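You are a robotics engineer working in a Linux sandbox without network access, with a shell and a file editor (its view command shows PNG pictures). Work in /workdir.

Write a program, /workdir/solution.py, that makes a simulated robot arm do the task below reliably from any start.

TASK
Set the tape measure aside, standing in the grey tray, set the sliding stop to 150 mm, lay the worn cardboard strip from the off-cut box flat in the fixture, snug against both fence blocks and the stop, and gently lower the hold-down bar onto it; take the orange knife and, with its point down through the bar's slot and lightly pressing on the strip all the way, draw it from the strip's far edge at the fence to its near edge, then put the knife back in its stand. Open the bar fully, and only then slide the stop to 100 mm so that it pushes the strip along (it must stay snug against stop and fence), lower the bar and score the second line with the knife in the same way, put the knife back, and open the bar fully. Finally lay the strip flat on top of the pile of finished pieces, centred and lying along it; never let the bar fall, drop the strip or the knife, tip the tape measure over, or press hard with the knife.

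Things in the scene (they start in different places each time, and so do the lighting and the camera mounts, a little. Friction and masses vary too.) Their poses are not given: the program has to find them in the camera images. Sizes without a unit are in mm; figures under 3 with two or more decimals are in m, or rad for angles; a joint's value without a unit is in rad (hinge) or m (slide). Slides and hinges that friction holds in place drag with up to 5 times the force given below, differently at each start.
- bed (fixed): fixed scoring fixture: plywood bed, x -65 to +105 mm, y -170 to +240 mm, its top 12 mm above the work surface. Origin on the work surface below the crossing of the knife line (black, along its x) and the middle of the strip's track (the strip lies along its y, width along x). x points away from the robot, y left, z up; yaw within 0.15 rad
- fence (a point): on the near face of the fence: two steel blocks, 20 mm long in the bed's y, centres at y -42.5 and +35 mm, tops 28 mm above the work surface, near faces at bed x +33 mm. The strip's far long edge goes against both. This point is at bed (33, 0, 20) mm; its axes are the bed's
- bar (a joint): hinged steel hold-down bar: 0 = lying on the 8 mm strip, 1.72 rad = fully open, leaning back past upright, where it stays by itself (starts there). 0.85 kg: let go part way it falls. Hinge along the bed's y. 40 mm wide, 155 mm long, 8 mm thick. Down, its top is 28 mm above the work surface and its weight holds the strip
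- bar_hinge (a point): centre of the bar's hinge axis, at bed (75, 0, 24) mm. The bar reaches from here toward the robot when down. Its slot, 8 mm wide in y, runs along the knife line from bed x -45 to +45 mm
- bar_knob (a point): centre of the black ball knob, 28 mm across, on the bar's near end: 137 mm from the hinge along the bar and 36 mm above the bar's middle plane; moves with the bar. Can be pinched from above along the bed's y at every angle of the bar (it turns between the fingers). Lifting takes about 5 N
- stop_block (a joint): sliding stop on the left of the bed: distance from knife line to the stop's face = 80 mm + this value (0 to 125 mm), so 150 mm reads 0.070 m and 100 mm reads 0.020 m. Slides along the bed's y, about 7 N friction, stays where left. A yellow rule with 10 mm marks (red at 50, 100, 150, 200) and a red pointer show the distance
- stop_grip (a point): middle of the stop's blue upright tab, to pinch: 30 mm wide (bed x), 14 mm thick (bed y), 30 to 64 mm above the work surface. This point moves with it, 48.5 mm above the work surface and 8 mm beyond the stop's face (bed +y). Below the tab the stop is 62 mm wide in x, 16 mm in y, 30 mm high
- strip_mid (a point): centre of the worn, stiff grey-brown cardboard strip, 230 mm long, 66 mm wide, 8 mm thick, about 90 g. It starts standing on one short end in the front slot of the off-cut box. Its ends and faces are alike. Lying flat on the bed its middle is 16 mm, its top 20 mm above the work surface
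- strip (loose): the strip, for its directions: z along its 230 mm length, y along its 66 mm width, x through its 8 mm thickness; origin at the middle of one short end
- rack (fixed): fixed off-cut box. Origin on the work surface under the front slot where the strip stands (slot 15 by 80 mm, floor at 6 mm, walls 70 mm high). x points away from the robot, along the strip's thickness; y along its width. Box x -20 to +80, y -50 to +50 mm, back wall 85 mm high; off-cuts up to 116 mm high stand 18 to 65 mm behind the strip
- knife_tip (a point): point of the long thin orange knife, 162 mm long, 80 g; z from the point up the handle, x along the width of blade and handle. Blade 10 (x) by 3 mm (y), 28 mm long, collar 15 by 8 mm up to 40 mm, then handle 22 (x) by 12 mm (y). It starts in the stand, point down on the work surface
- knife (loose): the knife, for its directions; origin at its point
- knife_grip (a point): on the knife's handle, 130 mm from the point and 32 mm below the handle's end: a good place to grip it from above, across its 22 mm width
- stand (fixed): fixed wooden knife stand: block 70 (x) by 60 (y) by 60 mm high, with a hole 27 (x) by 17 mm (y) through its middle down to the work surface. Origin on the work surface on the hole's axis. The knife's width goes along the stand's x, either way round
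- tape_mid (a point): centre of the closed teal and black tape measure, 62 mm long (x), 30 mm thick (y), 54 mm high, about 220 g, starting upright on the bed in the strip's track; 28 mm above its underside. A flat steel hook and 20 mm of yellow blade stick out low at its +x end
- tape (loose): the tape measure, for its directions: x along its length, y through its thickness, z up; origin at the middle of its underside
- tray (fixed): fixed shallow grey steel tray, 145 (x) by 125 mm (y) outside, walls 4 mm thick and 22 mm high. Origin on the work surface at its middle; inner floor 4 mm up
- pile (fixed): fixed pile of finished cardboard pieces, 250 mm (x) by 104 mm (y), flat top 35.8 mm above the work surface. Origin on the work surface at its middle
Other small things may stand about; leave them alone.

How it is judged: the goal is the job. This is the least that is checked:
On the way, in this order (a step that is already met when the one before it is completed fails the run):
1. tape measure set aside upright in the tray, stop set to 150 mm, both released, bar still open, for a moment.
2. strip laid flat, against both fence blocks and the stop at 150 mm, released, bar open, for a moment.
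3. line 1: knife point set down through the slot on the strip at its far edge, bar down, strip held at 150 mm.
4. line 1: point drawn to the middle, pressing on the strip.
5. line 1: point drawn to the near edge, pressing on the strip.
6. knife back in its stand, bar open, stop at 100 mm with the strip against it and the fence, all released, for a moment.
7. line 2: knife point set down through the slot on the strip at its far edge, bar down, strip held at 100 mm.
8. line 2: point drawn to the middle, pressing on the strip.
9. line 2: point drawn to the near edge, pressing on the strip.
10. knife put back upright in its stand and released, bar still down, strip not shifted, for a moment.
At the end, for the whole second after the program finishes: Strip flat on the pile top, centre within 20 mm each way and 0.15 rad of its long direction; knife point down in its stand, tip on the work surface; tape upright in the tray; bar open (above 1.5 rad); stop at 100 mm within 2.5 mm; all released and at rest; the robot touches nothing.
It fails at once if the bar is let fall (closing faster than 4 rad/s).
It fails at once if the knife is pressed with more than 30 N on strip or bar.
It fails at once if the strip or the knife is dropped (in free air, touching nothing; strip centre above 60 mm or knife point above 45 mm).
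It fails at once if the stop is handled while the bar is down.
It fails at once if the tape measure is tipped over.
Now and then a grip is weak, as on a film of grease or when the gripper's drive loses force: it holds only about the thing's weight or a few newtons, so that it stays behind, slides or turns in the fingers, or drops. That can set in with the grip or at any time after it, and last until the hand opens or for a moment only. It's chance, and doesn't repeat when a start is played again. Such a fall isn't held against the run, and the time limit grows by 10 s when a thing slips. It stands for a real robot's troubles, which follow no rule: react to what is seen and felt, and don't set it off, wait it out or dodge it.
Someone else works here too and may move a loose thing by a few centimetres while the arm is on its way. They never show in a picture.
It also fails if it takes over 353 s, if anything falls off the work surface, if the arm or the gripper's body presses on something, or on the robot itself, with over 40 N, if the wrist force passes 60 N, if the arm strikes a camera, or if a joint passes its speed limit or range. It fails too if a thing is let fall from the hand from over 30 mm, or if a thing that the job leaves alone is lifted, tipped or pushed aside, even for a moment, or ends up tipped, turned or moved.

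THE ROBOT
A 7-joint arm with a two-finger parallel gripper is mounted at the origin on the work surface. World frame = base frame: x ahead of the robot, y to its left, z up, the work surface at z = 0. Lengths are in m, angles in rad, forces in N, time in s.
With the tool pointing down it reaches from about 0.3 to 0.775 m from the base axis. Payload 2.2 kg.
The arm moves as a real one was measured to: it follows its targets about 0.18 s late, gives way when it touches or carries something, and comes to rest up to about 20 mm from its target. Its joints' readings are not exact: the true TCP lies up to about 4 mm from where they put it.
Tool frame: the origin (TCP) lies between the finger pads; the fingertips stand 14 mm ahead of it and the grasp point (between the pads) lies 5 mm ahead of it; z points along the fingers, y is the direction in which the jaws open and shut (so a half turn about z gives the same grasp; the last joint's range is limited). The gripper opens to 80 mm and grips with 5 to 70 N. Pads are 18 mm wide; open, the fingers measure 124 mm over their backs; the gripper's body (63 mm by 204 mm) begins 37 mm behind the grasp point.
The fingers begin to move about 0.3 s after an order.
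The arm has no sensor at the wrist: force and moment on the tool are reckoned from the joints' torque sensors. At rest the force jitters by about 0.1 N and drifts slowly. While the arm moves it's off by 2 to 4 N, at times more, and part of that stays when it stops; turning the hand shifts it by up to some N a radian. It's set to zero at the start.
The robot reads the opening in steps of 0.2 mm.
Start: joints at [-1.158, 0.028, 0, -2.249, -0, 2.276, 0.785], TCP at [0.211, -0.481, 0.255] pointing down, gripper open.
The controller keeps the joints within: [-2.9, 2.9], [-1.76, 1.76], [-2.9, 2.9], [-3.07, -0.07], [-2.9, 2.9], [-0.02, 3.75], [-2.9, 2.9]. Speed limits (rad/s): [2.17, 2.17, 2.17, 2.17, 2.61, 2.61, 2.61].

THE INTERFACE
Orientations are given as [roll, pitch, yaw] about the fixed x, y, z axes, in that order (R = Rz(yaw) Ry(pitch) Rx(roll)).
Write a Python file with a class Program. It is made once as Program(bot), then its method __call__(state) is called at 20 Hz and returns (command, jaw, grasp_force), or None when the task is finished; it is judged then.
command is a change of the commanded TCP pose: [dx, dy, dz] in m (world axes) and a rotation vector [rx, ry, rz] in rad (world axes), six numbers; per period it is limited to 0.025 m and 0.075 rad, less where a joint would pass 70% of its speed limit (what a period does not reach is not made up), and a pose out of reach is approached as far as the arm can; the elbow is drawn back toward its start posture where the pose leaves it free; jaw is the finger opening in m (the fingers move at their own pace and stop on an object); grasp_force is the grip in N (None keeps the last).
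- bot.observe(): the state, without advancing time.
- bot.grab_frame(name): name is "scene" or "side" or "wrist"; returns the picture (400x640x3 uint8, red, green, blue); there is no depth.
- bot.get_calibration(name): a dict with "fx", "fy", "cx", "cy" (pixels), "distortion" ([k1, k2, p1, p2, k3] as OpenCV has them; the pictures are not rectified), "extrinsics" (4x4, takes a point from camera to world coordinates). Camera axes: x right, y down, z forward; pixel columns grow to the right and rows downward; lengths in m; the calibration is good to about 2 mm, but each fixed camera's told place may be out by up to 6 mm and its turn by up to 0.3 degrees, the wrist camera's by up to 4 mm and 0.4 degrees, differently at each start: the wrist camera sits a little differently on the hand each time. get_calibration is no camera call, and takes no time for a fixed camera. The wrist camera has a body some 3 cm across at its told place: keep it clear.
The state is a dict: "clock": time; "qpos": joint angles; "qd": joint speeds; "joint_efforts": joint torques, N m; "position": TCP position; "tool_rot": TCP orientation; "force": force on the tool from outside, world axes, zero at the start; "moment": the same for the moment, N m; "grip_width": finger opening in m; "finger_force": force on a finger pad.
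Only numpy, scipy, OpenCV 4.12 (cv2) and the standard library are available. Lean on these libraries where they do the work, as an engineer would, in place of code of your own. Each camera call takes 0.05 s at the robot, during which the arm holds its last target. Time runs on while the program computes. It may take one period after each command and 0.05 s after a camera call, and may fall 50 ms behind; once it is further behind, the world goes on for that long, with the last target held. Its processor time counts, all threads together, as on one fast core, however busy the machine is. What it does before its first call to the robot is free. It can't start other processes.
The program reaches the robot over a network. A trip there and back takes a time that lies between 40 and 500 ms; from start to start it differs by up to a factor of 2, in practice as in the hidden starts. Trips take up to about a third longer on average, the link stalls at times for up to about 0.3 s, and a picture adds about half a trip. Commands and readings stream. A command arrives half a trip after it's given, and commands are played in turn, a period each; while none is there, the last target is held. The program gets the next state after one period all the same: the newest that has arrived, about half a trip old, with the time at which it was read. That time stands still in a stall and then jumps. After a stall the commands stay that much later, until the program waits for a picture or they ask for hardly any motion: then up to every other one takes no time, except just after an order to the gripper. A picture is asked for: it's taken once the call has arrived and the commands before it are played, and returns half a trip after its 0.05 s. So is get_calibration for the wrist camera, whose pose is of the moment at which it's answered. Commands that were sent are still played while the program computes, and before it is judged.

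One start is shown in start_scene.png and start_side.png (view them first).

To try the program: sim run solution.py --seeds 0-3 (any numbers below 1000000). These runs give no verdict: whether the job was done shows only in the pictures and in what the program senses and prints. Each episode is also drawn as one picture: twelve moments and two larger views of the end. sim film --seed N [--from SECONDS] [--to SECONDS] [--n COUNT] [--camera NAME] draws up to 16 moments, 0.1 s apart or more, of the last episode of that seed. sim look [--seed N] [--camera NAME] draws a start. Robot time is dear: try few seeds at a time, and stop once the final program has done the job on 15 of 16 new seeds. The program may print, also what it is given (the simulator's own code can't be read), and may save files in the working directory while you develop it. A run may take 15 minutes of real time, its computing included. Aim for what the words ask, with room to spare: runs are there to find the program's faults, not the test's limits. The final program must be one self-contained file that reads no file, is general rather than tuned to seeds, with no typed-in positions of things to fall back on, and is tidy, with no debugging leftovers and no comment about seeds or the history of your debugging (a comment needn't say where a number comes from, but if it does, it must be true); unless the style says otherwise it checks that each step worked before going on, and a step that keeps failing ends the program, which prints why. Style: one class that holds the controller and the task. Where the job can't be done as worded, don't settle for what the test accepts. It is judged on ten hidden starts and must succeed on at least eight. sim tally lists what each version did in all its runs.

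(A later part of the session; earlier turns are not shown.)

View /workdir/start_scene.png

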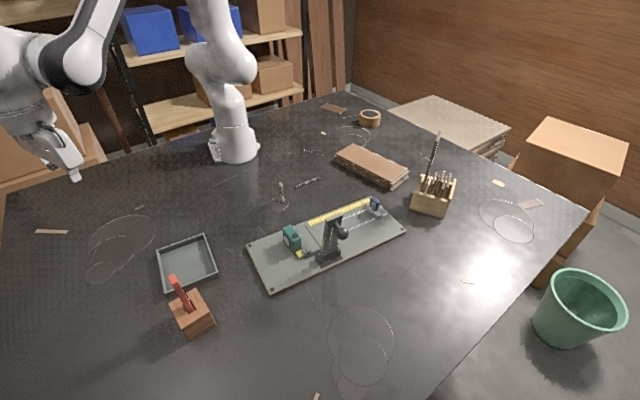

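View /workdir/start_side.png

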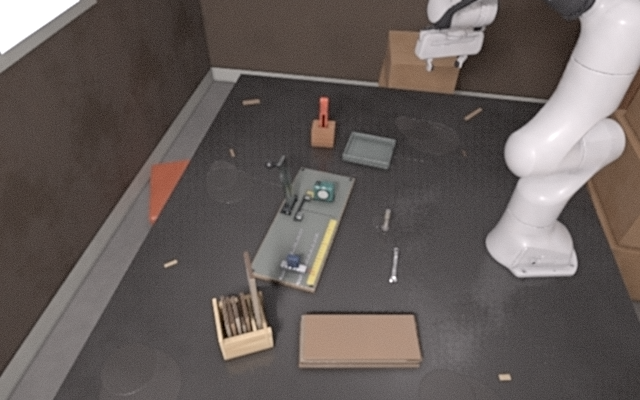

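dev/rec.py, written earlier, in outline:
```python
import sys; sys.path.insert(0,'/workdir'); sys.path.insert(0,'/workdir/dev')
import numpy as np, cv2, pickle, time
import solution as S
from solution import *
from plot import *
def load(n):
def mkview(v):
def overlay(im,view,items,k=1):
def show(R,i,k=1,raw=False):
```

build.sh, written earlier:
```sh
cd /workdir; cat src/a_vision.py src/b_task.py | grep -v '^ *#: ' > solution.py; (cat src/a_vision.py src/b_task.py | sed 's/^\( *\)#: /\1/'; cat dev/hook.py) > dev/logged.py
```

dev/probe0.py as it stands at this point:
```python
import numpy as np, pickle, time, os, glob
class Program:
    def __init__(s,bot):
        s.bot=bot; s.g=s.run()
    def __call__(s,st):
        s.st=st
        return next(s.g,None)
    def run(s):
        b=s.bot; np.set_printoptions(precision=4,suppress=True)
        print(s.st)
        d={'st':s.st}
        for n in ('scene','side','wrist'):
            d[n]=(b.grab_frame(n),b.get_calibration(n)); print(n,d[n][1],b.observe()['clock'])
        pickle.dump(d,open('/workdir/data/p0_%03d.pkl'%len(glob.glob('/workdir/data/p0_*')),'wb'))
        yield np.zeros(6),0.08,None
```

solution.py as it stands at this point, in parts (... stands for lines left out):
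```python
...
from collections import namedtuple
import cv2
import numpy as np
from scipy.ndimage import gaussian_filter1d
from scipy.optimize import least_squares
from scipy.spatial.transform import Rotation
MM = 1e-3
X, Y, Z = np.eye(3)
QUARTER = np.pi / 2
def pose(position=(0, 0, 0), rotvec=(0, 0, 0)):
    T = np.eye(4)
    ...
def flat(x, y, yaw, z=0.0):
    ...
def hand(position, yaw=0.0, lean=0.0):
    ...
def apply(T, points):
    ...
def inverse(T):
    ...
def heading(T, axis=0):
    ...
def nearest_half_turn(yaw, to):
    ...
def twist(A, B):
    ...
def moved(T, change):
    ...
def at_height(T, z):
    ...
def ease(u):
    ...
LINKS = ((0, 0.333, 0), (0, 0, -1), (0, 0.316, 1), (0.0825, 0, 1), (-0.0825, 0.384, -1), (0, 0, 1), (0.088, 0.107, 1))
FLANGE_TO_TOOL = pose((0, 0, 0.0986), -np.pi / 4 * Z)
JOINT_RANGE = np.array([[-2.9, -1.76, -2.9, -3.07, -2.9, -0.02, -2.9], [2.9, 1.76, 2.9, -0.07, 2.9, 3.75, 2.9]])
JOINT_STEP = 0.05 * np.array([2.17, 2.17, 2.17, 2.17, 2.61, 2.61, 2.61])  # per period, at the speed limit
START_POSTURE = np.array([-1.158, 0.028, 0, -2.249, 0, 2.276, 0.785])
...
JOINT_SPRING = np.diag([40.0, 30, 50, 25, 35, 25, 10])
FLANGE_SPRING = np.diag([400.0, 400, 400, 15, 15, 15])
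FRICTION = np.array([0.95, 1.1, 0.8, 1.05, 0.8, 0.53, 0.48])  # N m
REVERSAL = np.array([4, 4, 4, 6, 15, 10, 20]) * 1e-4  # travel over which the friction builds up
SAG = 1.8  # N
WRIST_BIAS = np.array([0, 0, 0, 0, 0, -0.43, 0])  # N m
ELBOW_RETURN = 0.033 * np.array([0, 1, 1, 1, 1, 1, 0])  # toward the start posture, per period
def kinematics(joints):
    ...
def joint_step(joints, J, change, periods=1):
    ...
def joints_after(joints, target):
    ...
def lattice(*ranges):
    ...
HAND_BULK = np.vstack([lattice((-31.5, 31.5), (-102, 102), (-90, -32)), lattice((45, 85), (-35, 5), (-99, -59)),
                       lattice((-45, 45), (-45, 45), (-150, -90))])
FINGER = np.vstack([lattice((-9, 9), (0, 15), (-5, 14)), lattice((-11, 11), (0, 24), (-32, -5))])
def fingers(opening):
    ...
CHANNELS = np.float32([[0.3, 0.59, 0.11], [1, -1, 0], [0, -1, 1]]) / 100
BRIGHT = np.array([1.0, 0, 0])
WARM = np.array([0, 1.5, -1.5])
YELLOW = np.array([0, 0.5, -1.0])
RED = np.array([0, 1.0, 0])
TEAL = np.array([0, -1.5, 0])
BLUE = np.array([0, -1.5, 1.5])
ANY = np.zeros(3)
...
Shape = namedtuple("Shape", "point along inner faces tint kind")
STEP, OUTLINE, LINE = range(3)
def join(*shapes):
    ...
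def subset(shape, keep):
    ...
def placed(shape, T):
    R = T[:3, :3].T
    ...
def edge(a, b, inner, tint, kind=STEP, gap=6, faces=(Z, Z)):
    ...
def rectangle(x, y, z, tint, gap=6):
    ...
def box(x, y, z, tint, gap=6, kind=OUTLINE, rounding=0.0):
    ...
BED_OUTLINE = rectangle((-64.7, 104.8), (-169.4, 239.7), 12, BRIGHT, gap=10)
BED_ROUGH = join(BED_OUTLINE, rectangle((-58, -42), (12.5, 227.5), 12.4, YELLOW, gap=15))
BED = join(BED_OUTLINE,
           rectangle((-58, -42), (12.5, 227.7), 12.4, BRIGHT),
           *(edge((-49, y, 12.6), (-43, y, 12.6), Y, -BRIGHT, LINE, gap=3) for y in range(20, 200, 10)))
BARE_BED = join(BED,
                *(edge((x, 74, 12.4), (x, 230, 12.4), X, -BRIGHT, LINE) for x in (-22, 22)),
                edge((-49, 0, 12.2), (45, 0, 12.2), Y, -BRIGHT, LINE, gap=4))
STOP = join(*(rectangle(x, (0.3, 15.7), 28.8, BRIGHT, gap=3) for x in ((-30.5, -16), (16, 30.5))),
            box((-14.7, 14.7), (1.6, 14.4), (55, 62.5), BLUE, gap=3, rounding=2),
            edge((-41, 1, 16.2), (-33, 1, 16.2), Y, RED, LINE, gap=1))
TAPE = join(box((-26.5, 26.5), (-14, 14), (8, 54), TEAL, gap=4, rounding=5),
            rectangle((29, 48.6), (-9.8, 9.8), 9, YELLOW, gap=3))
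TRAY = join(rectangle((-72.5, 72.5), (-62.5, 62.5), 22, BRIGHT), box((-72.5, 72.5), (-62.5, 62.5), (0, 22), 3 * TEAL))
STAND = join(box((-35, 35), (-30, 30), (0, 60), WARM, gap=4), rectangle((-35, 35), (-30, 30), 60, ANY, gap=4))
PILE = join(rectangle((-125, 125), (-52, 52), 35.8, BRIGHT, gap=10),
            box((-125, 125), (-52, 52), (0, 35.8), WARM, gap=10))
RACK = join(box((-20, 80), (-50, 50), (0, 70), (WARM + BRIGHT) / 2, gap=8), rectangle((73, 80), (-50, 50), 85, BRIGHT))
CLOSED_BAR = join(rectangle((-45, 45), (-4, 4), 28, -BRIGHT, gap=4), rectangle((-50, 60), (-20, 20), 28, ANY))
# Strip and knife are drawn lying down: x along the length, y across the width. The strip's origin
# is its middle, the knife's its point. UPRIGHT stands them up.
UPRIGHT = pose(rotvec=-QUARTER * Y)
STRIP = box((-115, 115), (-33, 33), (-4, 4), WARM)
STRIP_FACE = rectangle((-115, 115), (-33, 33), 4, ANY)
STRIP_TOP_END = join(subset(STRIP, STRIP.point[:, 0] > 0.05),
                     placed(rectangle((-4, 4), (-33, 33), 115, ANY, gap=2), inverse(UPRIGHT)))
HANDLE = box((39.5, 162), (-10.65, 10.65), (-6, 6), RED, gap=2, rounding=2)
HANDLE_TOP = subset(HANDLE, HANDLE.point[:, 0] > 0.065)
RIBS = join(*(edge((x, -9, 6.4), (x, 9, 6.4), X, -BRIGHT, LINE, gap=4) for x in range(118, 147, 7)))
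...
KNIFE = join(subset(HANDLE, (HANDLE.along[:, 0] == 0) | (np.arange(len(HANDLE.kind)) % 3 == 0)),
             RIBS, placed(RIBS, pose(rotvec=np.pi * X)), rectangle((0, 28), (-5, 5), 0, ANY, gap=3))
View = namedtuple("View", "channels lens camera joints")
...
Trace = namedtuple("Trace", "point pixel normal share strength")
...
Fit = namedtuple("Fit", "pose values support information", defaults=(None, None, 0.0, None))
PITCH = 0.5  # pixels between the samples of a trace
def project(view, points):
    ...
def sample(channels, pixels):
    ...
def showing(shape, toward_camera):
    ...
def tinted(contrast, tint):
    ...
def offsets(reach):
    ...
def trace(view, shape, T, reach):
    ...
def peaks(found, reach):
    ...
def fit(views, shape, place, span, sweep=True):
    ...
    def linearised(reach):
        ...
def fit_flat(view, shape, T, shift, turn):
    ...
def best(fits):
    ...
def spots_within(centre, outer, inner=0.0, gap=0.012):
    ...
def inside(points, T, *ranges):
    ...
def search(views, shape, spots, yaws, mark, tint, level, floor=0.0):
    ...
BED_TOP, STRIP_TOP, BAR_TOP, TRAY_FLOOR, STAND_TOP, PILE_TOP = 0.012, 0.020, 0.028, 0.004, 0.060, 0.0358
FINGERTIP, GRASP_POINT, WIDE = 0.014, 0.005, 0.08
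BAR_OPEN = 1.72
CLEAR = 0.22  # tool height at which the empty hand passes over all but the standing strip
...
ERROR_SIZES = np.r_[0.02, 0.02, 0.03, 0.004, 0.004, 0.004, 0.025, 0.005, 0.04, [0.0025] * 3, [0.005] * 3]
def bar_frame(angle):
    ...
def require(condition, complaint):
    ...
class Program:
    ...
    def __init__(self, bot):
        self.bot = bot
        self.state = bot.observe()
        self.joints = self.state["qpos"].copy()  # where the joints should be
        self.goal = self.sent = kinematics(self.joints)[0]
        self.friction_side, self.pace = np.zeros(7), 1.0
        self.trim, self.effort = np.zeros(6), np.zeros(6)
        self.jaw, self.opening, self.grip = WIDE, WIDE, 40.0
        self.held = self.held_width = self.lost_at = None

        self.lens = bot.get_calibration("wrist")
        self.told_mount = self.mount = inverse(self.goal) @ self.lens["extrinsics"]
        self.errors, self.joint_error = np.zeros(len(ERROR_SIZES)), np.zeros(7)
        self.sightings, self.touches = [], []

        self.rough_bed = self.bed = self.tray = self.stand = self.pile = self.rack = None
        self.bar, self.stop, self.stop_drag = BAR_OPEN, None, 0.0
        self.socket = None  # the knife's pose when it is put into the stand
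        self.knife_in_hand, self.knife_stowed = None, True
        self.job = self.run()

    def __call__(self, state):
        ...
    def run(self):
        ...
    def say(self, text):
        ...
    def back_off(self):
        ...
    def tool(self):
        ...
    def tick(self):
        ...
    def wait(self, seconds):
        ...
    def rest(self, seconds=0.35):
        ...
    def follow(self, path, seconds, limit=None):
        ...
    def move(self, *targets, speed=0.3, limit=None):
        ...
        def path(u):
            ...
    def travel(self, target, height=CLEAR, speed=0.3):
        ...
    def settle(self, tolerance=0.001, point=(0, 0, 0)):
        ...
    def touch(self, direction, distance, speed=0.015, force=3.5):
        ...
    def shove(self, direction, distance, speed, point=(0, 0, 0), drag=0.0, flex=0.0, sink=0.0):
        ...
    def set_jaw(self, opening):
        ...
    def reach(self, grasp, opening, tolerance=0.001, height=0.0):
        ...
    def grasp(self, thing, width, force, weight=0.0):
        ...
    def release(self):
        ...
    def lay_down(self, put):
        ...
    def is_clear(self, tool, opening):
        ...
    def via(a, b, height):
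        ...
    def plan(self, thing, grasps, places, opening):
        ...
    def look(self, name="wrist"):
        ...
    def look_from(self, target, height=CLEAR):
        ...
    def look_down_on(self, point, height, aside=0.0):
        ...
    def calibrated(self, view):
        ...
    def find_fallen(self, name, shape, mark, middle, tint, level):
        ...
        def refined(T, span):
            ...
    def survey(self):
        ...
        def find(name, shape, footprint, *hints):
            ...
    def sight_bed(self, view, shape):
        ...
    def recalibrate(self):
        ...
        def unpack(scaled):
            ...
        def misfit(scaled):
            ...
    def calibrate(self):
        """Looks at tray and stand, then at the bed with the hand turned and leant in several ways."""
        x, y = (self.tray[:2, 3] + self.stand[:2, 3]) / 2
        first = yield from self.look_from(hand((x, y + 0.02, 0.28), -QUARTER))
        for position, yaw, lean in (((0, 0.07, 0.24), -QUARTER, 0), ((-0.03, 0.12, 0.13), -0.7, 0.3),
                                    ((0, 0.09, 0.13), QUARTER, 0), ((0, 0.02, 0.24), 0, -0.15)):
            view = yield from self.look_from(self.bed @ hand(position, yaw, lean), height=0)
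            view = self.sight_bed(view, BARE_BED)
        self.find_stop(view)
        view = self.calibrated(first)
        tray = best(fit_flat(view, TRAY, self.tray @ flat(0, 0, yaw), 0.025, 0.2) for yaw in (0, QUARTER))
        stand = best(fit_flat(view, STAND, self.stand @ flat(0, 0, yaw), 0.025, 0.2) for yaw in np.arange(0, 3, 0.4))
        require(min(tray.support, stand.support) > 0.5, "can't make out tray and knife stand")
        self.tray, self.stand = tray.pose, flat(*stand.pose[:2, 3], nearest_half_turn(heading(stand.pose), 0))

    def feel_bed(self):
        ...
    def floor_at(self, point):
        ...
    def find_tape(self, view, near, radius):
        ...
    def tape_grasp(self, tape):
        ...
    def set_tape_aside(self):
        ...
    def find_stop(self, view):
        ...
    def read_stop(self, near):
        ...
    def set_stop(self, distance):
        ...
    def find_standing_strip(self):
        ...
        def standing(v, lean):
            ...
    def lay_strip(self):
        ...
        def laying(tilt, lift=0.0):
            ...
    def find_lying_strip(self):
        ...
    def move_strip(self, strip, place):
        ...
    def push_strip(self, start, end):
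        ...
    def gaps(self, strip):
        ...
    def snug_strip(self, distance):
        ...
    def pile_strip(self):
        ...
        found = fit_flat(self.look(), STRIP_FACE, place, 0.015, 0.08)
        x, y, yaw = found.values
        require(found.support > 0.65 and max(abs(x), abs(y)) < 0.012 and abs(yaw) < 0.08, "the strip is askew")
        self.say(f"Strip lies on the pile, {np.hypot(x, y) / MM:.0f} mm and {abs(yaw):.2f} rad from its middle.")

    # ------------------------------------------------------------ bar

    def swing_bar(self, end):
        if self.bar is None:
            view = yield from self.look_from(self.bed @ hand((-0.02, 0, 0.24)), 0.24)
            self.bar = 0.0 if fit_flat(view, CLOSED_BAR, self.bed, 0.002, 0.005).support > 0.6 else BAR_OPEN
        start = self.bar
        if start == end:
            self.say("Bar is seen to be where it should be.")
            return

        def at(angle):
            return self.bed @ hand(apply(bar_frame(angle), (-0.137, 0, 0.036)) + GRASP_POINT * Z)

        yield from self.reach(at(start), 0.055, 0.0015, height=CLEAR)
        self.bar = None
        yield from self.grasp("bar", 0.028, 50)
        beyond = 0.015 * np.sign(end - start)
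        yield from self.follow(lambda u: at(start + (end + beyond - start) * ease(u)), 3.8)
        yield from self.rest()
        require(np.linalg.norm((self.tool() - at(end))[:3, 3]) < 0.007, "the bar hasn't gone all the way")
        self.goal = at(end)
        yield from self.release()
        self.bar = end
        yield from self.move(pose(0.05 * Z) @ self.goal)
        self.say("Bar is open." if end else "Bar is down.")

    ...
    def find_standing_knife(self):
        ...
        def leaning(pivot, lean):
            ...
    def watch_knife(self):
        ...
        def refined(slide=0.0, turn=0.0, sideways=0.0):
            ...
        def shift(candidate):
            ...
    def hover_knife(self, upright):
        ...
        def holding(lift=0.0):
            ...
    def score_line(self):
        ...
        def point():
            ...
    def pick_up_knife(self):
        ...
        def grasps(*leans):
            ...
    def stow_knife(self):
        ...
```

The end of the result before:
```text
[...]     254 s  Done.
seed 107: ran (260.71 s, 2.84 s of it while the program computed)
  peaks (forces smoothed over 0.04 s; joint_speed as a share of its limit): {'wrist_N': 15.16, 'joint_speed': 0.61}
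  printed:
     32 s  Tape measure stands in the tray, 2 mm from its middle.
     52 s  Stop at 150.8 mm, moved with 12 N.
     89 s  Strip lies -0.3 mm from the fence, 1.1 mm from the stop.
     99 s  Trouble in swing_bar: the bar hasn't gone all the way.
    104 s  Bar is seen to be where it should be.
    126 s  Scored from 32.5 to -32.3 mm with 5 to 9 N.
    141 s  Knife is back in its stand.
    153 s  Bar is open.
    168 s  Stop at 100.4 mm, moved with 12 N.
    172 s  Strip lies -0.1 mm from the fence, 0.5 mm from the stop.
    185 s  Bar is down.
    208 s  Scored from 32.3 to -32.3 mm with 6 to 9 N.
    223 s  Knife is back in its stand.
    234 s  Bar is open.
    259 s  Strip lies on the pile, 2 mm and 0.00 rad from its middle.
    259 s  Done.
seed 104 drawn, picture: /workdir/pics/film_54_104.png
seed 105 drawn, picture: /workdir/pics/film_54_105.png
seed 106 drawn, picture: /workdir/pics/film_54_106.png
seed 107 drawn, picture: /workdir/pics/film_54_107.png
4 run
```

```bash
cd /workdir && sim film --seed 107 --from 92.5 --to 101 --n 12 --camera wrist; sim film --seed 104 --from 109 --to 121 --n 12 --camera wrist; python3 - <<'E'
import sys; sys.path.insert(0,'/workdir/dev')
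from rec import *
for n in (13,18,21,22,23,24,25,26,27):
    R=load(n); T=R['tick']; out=[]
    for a,b in zip(T,T[1:]):
        if a[7][:1]==['swing_bar'] and b[7][:2]==['swing_bar','release'] and a[7][:2]!=b[7][:2]:
            out.append(((inverse(b[6])@kinematics(b[0]['qpos']+b[5])[0]-inverse(b[6])@b[1])[:3,3]*1e3).round(1))
    print(n,*out)
E
```

```text
picture: /workdir/pics/part_2_107.png
picture: /workdir/pics/part_3_104.png
13 [-1.  -0.1 -1.4] [ 0.2 -0.4  1.2] [-1.3 -0.1 -1.6] [ 0.2 -0.4  1.1]
18 [ 5.5 -0.3 -3. ] [ 0.3 -0.1  1. ] [-0.7 -0.2 -1.7] [0.5 0.  1.1]
21 [ 5.5 -0.3 -2.9] [-0.   0.   1.1]
22 [ 4.1 -0.1 -2.8]
23 [ 4.  -0.  -2.8] [-0.1 -0.4  1.1] [-0.4  0.1 -1.4] [-0.  -0.4  1.1]
24 [-0.7 -0.4 -1.3] [ 0.6 -0.6  0.8] [-0.9 -0.3 -1.5] [ 0.7 -0.5  0.9]
25 [-0.2 -0.2 -1.5] [ 0.1 -0.1  1.2] [-0.5  0.2 -1.3] [ 0.3 -0.2  1.1]
26 [ 6.4 -0.  -2.1] [ 0.1 -0.5  1.2] [-0.2  0.2 -1.4] [ 0.1 -0.5  1.2]
27 [ 5.5 -0.2 -2.6] [ 0.  -0.5  1.2] [-1.   0.  -1.2] [-0.1 -0.5  1.2]
```

View /workdir/pics/part_2_107.png

View /workdir/pics/part_3_104.png

```bash
cd /workdir && python3 dev/rec.py 26 m 88 101
```

View /workdir/pics/b.png

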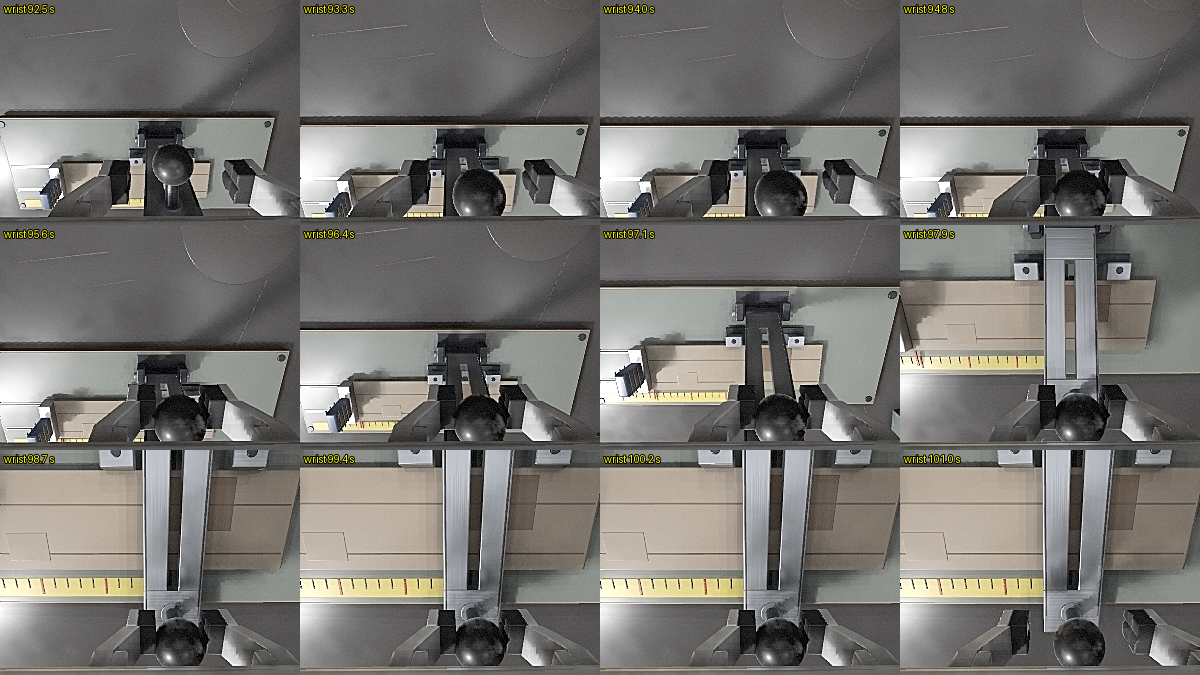

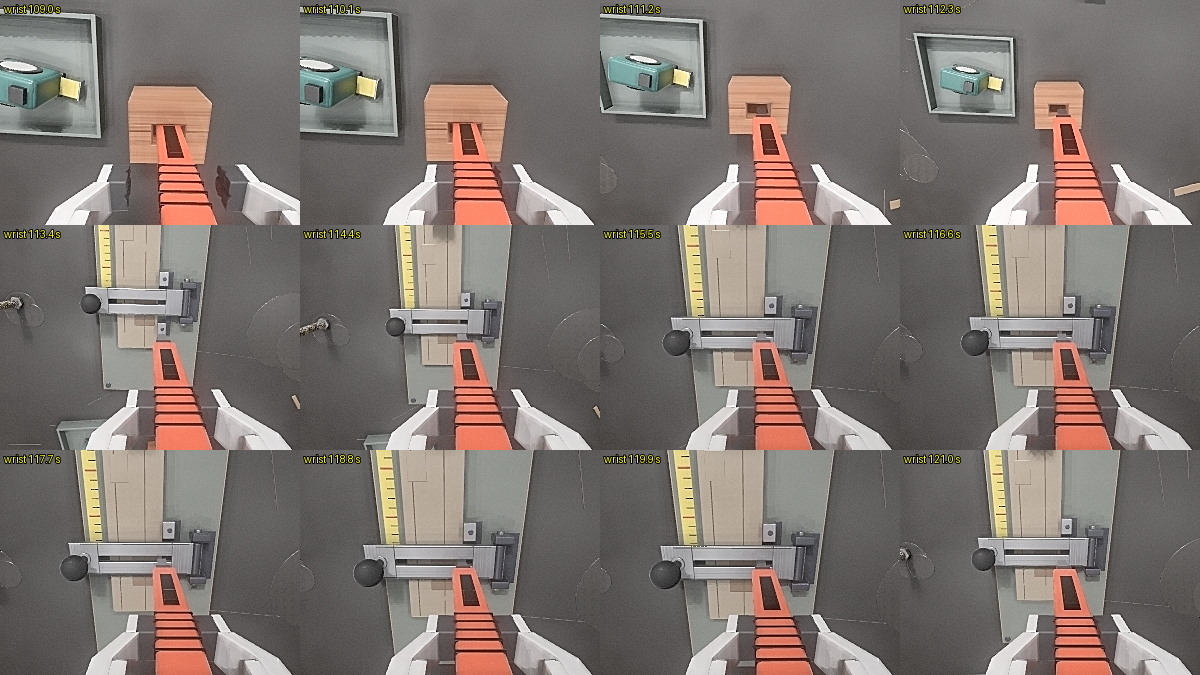

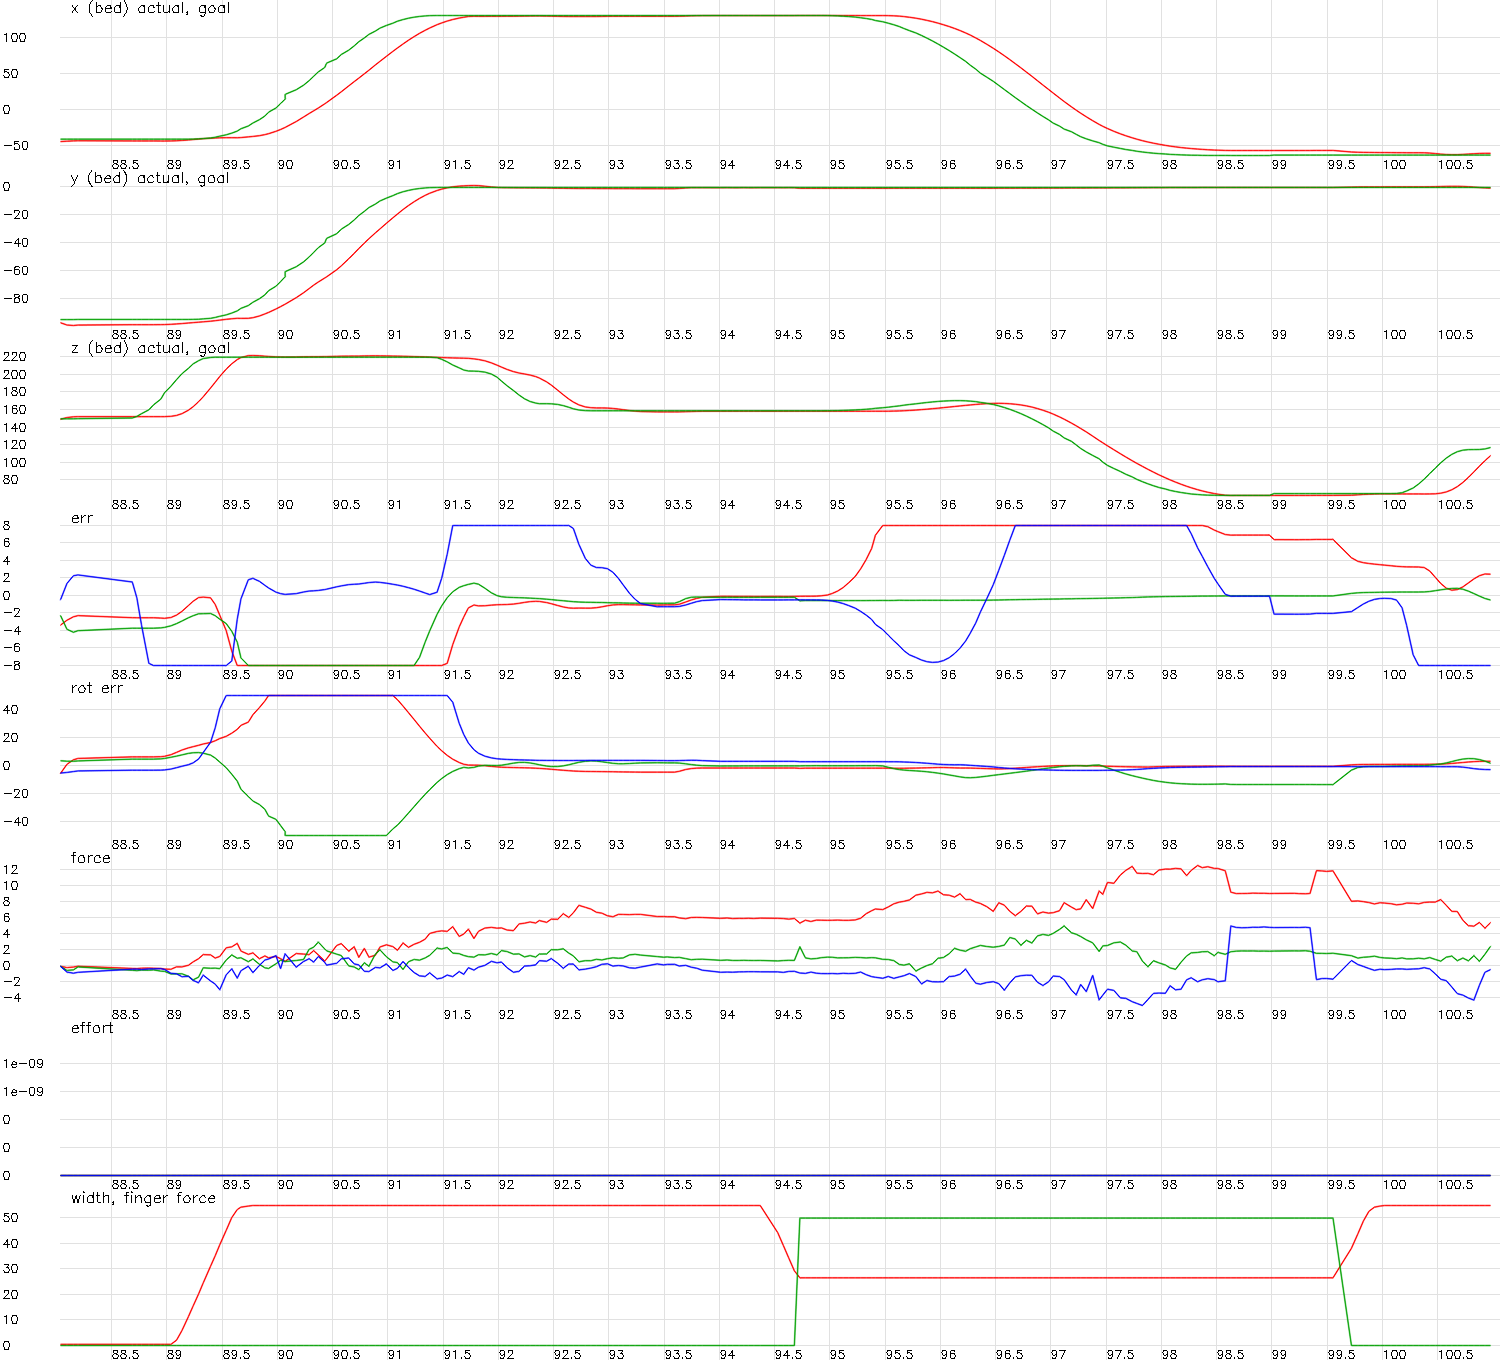

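```bash
cd /workdir && cat > dev/an25.py <<'E'
from rec import *
BAR=join(box((-155,0),(-20,20),(-4,4),ANY,gap=3),rectangle((-120,-30),(-4,4),-4,ANY,gap=3)._replace(faces=-rectangle((-120,-30),(-4,4),-4,ANY,gap=3).faces))
ims=[]
for n in (13,18,22,24,25,26,27):
    R=load(n); V=R['view']; bed=V[12][7]; x=[t for t in R['tick'] if t[0]['clock']>V[12][5]][0]; out=[]
    for i in (3,4,5,6,7):
        v=V[i]; view=mkview(v); view=view._replace(camera=kinematics(v[4]+x[5])[0]@V[12][10])
        f=fit([view],BAR,lambda a: bed@bar_frame(1.70+a[0]),[.08]); out.append('%d: %.3f (%.2f)'%(i,1.70+f.values[0],f.support))
        if n in (13,26,27) and i in (3,6,7): ims.append(overlay(v[1],view,[(None,BAR,f.pose)],1))
    print(n,*out)
sheet(ims,'pics/a.png',3)
E
python3 dev/an25.py; python3 dev/rec.py 26 m 195 203 0.135
```

View /workdir/pics/a.png

View /workdir/pics/b.png

```text
13 3: 1.715 (0.88) 4: 1.694 (0.58) 5: 1.717 (0.66) 6: 1.714 (0.94) 7: 1.720 (0.84)
18 3: 1.660 (0.92) 4: 1.693 (0.43) 5: 1.653 (0.58) 6: 1.666 (0.97) 7: 1.674 (0.85)
22 3: 1.672 (0.90) 4: 1.707 (0.42) 5: 1.668 (0.50) 6: 1.673 (0.99) 7: 1.681 (0.92)
24 3: 1.699 (0.87) 4: 1.708 (0.75) 5: 1.693 (0.69) 6: 1.709 (0.98) 7: 1.742 (0.59)
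25 3: 1.701 (0.91) 4: 1.721 (0.42) 5: 1.697 (0.56) 6: 1.707 (0.97) 7: 1.714 (0.84)
26 3: 1.659 (0.89) 4: 1.712 (0.56) 5: 1.647 (0.53) 6: 1.659 (0.95) 7: 1.690 (0.57)
27 3: 1.665 (0.87) 4: 1.707 (0.33) 5: 1.657 (0.55) 6: 1.664 (0.93) 7: 1.676 (0.66)
```

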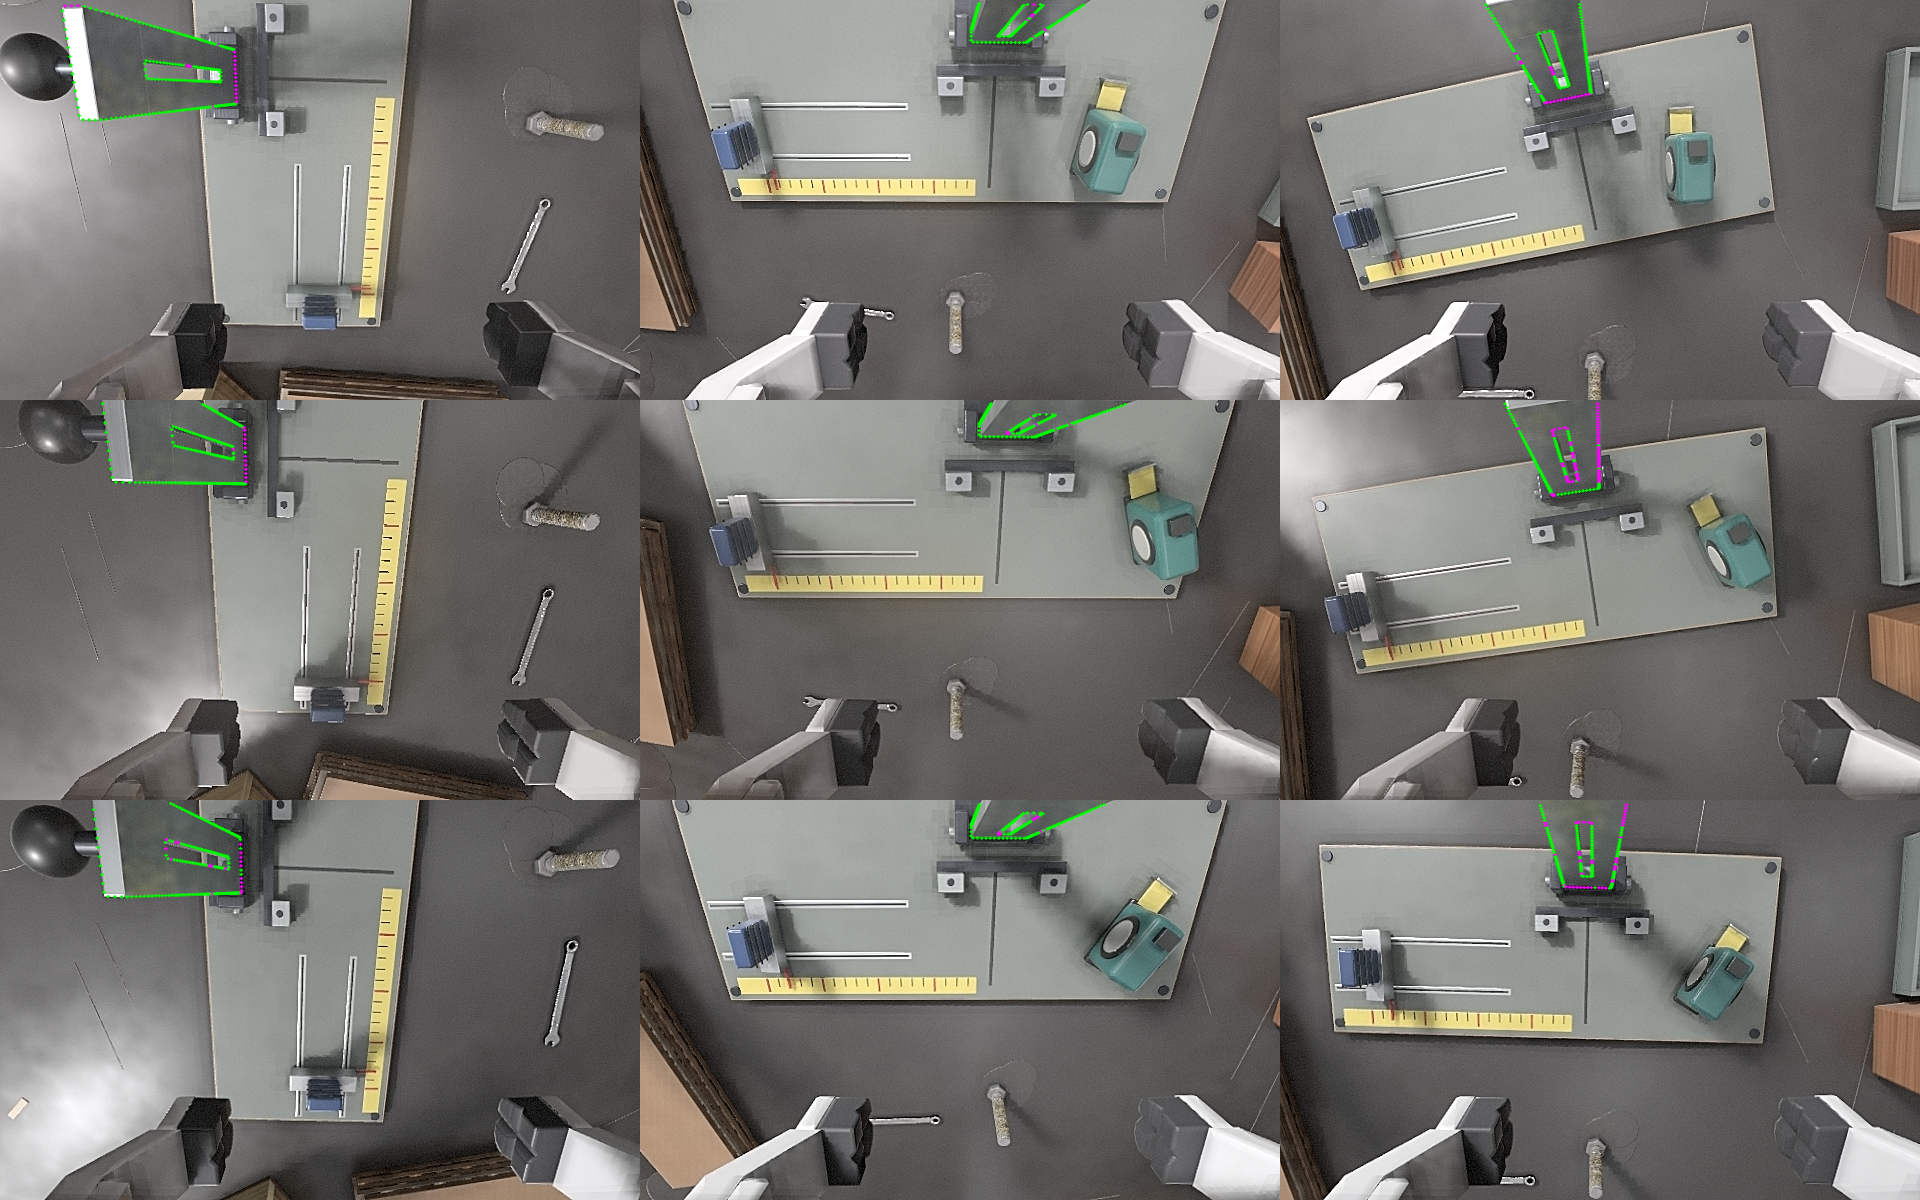

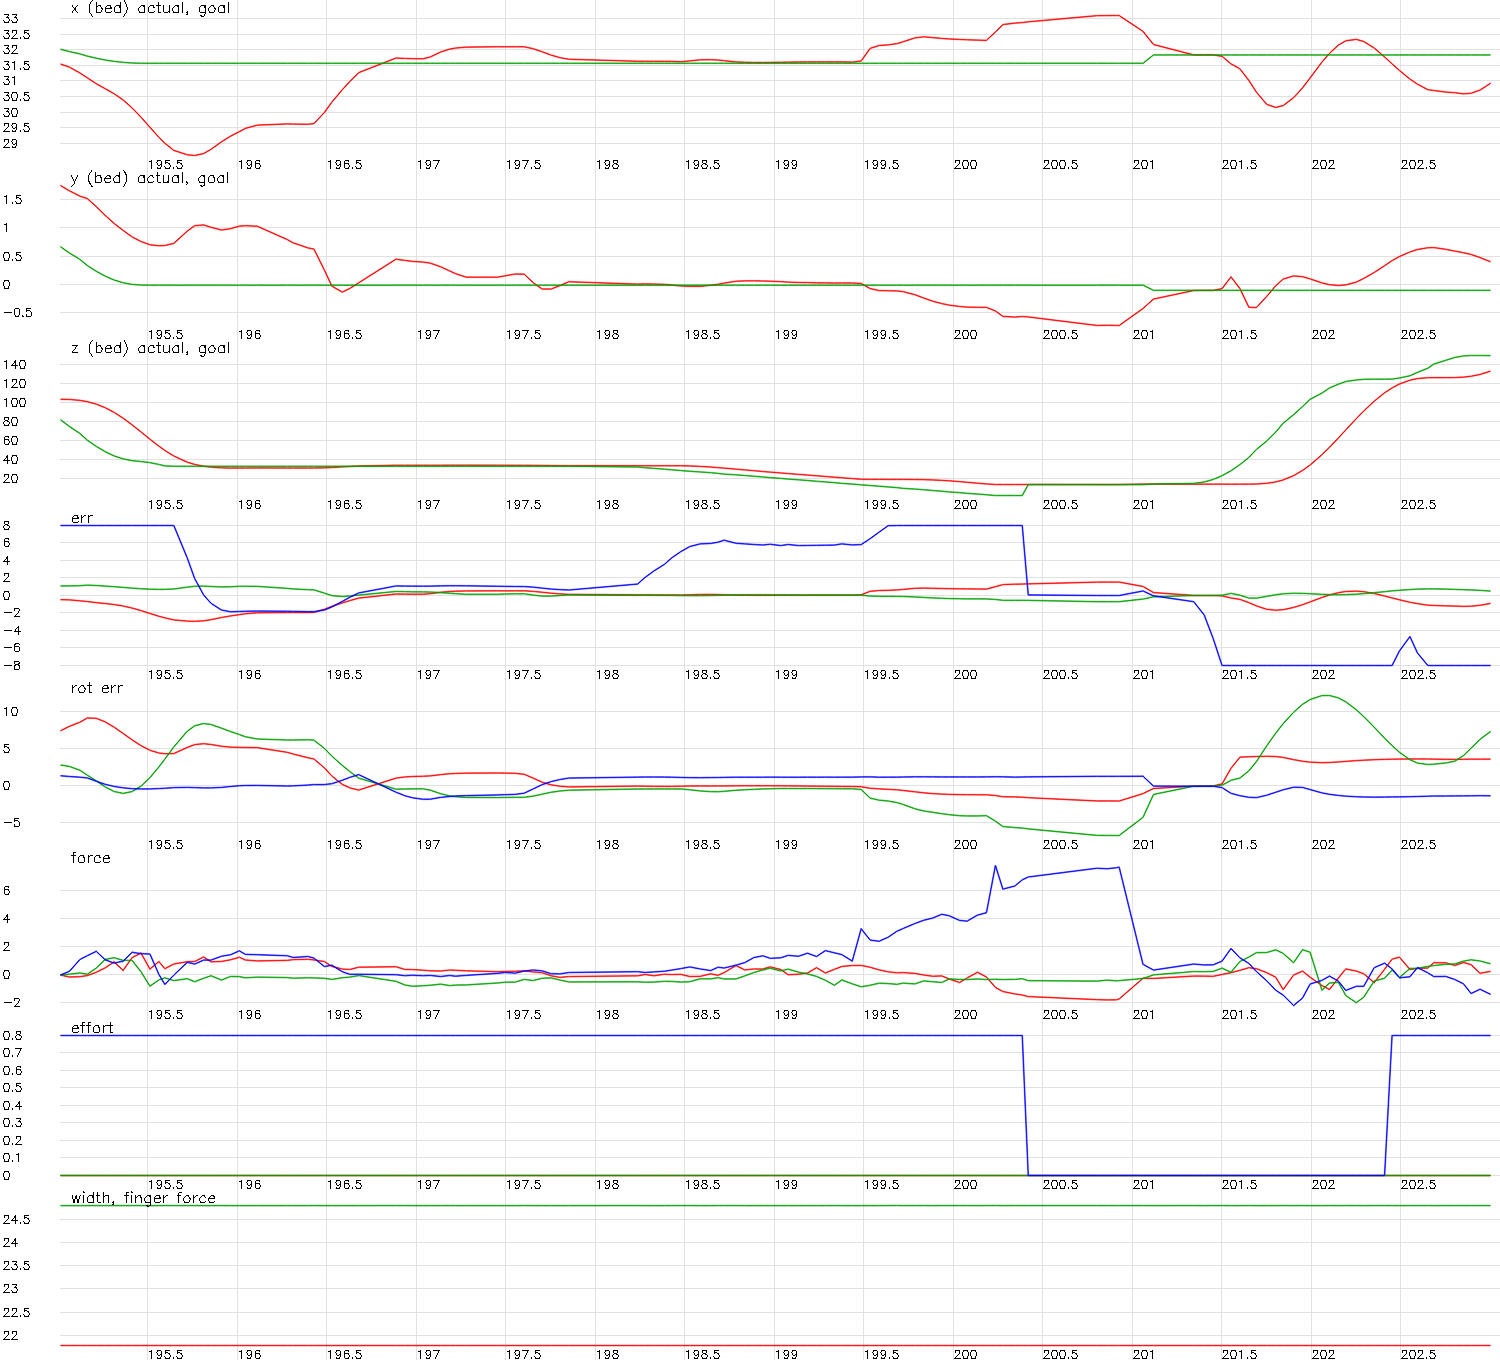

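```bash
cd /workdir && python3 - <<'E'
p='src/a_vision.py'; s=open(p).read()
s=s.replace('''# Strip and knife are drawn lying down''','''OPEN_BAR = join(box((-155, 0), (-20, 20), (-4, 4), ANY, gap=3),  # from its hinge, with the slot in its underside
                placed(rectangle((-120, -30), (-4, 4), 4, ANY, gap=3), pose(rotvec=np.pi * X)))
# Strip and knife are drawn lying down''')
open(p,'w').write(s)
p='src/b_task.py'; s=open(p).read()
s=s.replace("self.bar, self.stop, self.stop_drag = BAR_OPEN, None, 0.0","self.bar, self.stop, self.stop_drag = None, None, 0.0")
s=s.replace('''        first = yield from self.look_from(hand((x, y + 0.02, 0.28), -QUARTER))
''','''        first = yield from self.look_from(hand((x, y + 0.02, 0.28), -QUARTER))
        views = []
''')
s=s.replace('''            view = self.sight_bed(view, BARE_BED)
        self.find_stop(view)
''','''            views.append(self.sight_bed(view, BARE_BED))
        self.find_stop(views[-1])
        self.find_open_bar([self.calibrated(views[0]), views[-1]])
''')
s=s.replace('''    def swing_bar(self, end):
        if self.bar is None:
            view = yield from self.look_from(self.bed @ hand((-0.02, 0, 0.24)), 0.24)
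            self.bar = 0.0 if fit_flat(view, CLOSED_BAR, self.bed, 0.002, 0.005).support > 0.6 else BAR_OPEN
        start = self.bar
        if start == end:
''','''    def find_open_bar(self, views):
        """Its hinge can hold it a little short of fully open."""
        found = fit(views, OPEN_BAR, lambda v: self.bed @ bar_frame(BAR_OPEN + v[0]), [0.12])
        require(found.support > 0.5, "can't make out the bar")
        self.bar = min(BAR_OPEN + found.values[0], BAR_OPEN)

    def swing_bar(self, end):
        if self.bar is None:
            view = yield from self.look_from(self.bed @ hand((0, 0.02, 0.24)), 0.24)
            if fit_flat(view, CLOSED_BAR, self.bed, 0.002, 0.005).support > 0.6:
                self.bar = 0.0
            else:
                self.find_open_bar([self.sight_bed(view, BED)])
        start = self.bar
        if abs(start - end) < 0.02:
''')
s=s.replace('''self.say("Bar is open." if end else "Bar is down.")''','''self.say("Bar is open." if end else f"Bar is down, from {start:.2f} rad.")''')
open(p,'w').write(s)
E
sh dev/build.sh; awk 'length>120{print FILENAME": "FNR": "length}' solution.py; python3 - <<'E'
import sys; sys.path.insert(0,'/workdir/dev')
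from rec import *
for n in (10,11,12,13,14,15,17,18,22,24,25,26,27):
    R=load(n); V=R['view']; x=[t for t in R['tick'] if t[0]['clock']>V[6][5]+.3][0]; bed=x[6]
    vs=[mkview(V[i])._replace(camera=kinematics(V[i][4]+x[5])[0]@V[7][10]) for i in (3,6)]
    f=fit(vs,OPEN_BAR,lambda v: bed@bar_frame(BAR_OPEN+v[0]),[.12]); g=fit(vs[1:],OPEN_BAR,lambda v: bed@bar_frame(BAR_OPEN+v[0]),[.12])
    print(n,'%.3f %.2f | one view %.3f %.2f | closed? %.2f'%(1.72+f.values[0],f.support,1.72+g.values[0],g.support,fit_flat(vs[1],CLOSED_BAR,bed,.002,.005).support))
for n,i in ((14,25),(16,41)):
    V=load(n)['view']; print('bar down:',fit_flat(mkview(V[i]),CLOSED_BAR,V[i][7],.002,.005).support)
E
```

```text
10 1.663 0.89 | one view 1.664 1.00 | closed? 0.38
11 1.704 0.81 | one view 1.706 0.93 | closed? 0.35
12 1.710 0.87 | one view 1.709 0.98 | closed? 0.34
13 1.714 0.89 | one view 1.712 0.94 | closed? 0.36
14 1.708 0.85 | one view 1.708 0.95 | closed? 0.35
15 1.703 0.83 | one view 1.704 0.95 | closed? 0.35
17 1.673 0.90 | one view 1.673 0.99 | closed? 0.33
18 1.664 0.90 | one view 1.665 0.97 | closed? 0.39
22 1.672 0.92 | one view 1.672 0.99 | closed? 0.33
24 1.710 0.91 | one view 1.710 1.00 | closed? 0.31
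25 1.706 0.89 | one view 1.707 0.97 | closed? 0.40
26 1.659 0.92 | one view 1.659 0.95 | closed? 0.33
27 1.665 0.89 | one view 1.665 0.91 | closed? 0.36
bar down: 0.9081632653061225
bar down: 0.9693877551020408
```

```bash
cd /workdir && python3 - <<'E'
p='src/b_task.py'; s=open(p).read()
s=s.replace("        views = []\n        for position","        for position")
s=s.replace('''            views.append(self.sight_bed(view, BARE_BED))
        self.find_stop(views[-1])
        self.find_open_bar([self.calibrated(views[0]), views[-1]])
''','''            view = self.sight_bed(view, BARE_BED)
        self.find_stop(view)
        self.find_open_bar(view)
''')
s=s.replace("def find_open_bar(self, views):","def find_open_bar(self, view):").replace("found = fit(views, OPEN_BAR","found = fit([view], OPEN_BAR")
s=s.replace("self.bed @ hand((0, 0.02, 0.24)), 0.24)","self.bed @ hand((0, 0.02, 0.24), 0, -0.15), 0.24)")
s=s.replace("self.find_open_bar([self.sight_bed(view, BED)])","self.find_open_bar(self.sight_bed(view, BED))")
open(p,'w').write(s)
E
sh dev/build.sh; (cat dev/logged.py; cat <<'E'
_L=Program
class Program(_L):
    n=0
    def swing_bar(s,end):
        s.n+=1
        if s.n>1: s.bar=None
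        yield from super().swing_bar(end)
        if s.n==3: s.job=iter(())
E
) > dev/barcheck.py; sim run dev/barcheck.py --seeds 107 | grep -v "in hand"; python3 - <<'E'
import sys,os; sys.path.insert(0,'/workdir/dev')
from rec import *
n=max(int(f[1:-4]) for f in os.listdir('/workdir/data') if f[0]=='r'); R=load(n); T=R['tick']
for a,b in zip(T,T[1:]):
    if 'swing_bar' in a[7] and 'release' in b[7] and 'release' not in a[7]: print(((inverse(b[6])@kinematics(b[0]['qpos']+b[5])[0]-inverse(b[6])@b[1])[:3,3]*1e3).round(1))
for v in R['view']:
    if 'swing' in v[8]: print(v[5],[(len(f[2][0]),round(f[5],2)) for f in R['fit'] if f[0]==v[0]])
E
```

```text
seed 107: ran (189.3 s, 2.62 s of it while the program computed)
  peaks (forces smoothed over 0.04 s; joint_speed as a share of its limit): {'wrist_N': 15.18, 'joint_speed': 0.61}
  printed:
    LOG /workdir/data/r28.pkl
     32 s  Tape measure stands in the tray, 2 mm from its middle.
     51 s  Stop at 150.7 mm, moved with 12 N.
     90 s  Strip lies -0.2 mm from the fence, 0.9 mm from the stop.
    102 s  Bar is down, from 1.66 rad.
    125 s  Scored from 32.4 to -32.1 mm with 3 to 9 N.
    125 s  [32.415  0.127 19.965] [-32.06   -2.26   19.871]
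    140 s  Knife is back in its stand.
    154 s  Bar is open.
    168 s  Stop at 100.3 mm, moved with 12 N.
    173 s  Strip lies -0.2 mm from the fence, 0.4 mm from the stop.
    188 s  Bar is down, from 1.71 rad.
    survey@0 calibrate@0 set_tape_aside@16 feel_bed@32 set_stop@36 lay_strip@51 snug_strip@73 swing_bar@89 score_line@102 stow_knife@125 swing_bar@140 set_stop@154 snug_strip@168 swing_bar@173 end@188
    errors [  0.118  -8.291   3.176  -2.549   4.224  -1.586  25.932  -1.499 -45.262  -1.066  -1.14   -0.481  -3.883   5.384   1.206]
seed 107 drawn, picture: /workdir/pics/film_55_107.png
1 run
[-1.2 -0.2 -1. ]
[-0.3 -0.5  1.2]
[-1.2 -0.1 -1.4]
142.975 [(98, np.float64(0.9))]
177.05 [(98, np.float64(0.18)), (230, np.float64(1.0)), (230, np.float64(1.0)), (230, np.float64(1.0)), (338, np.float64(0.97))]
```

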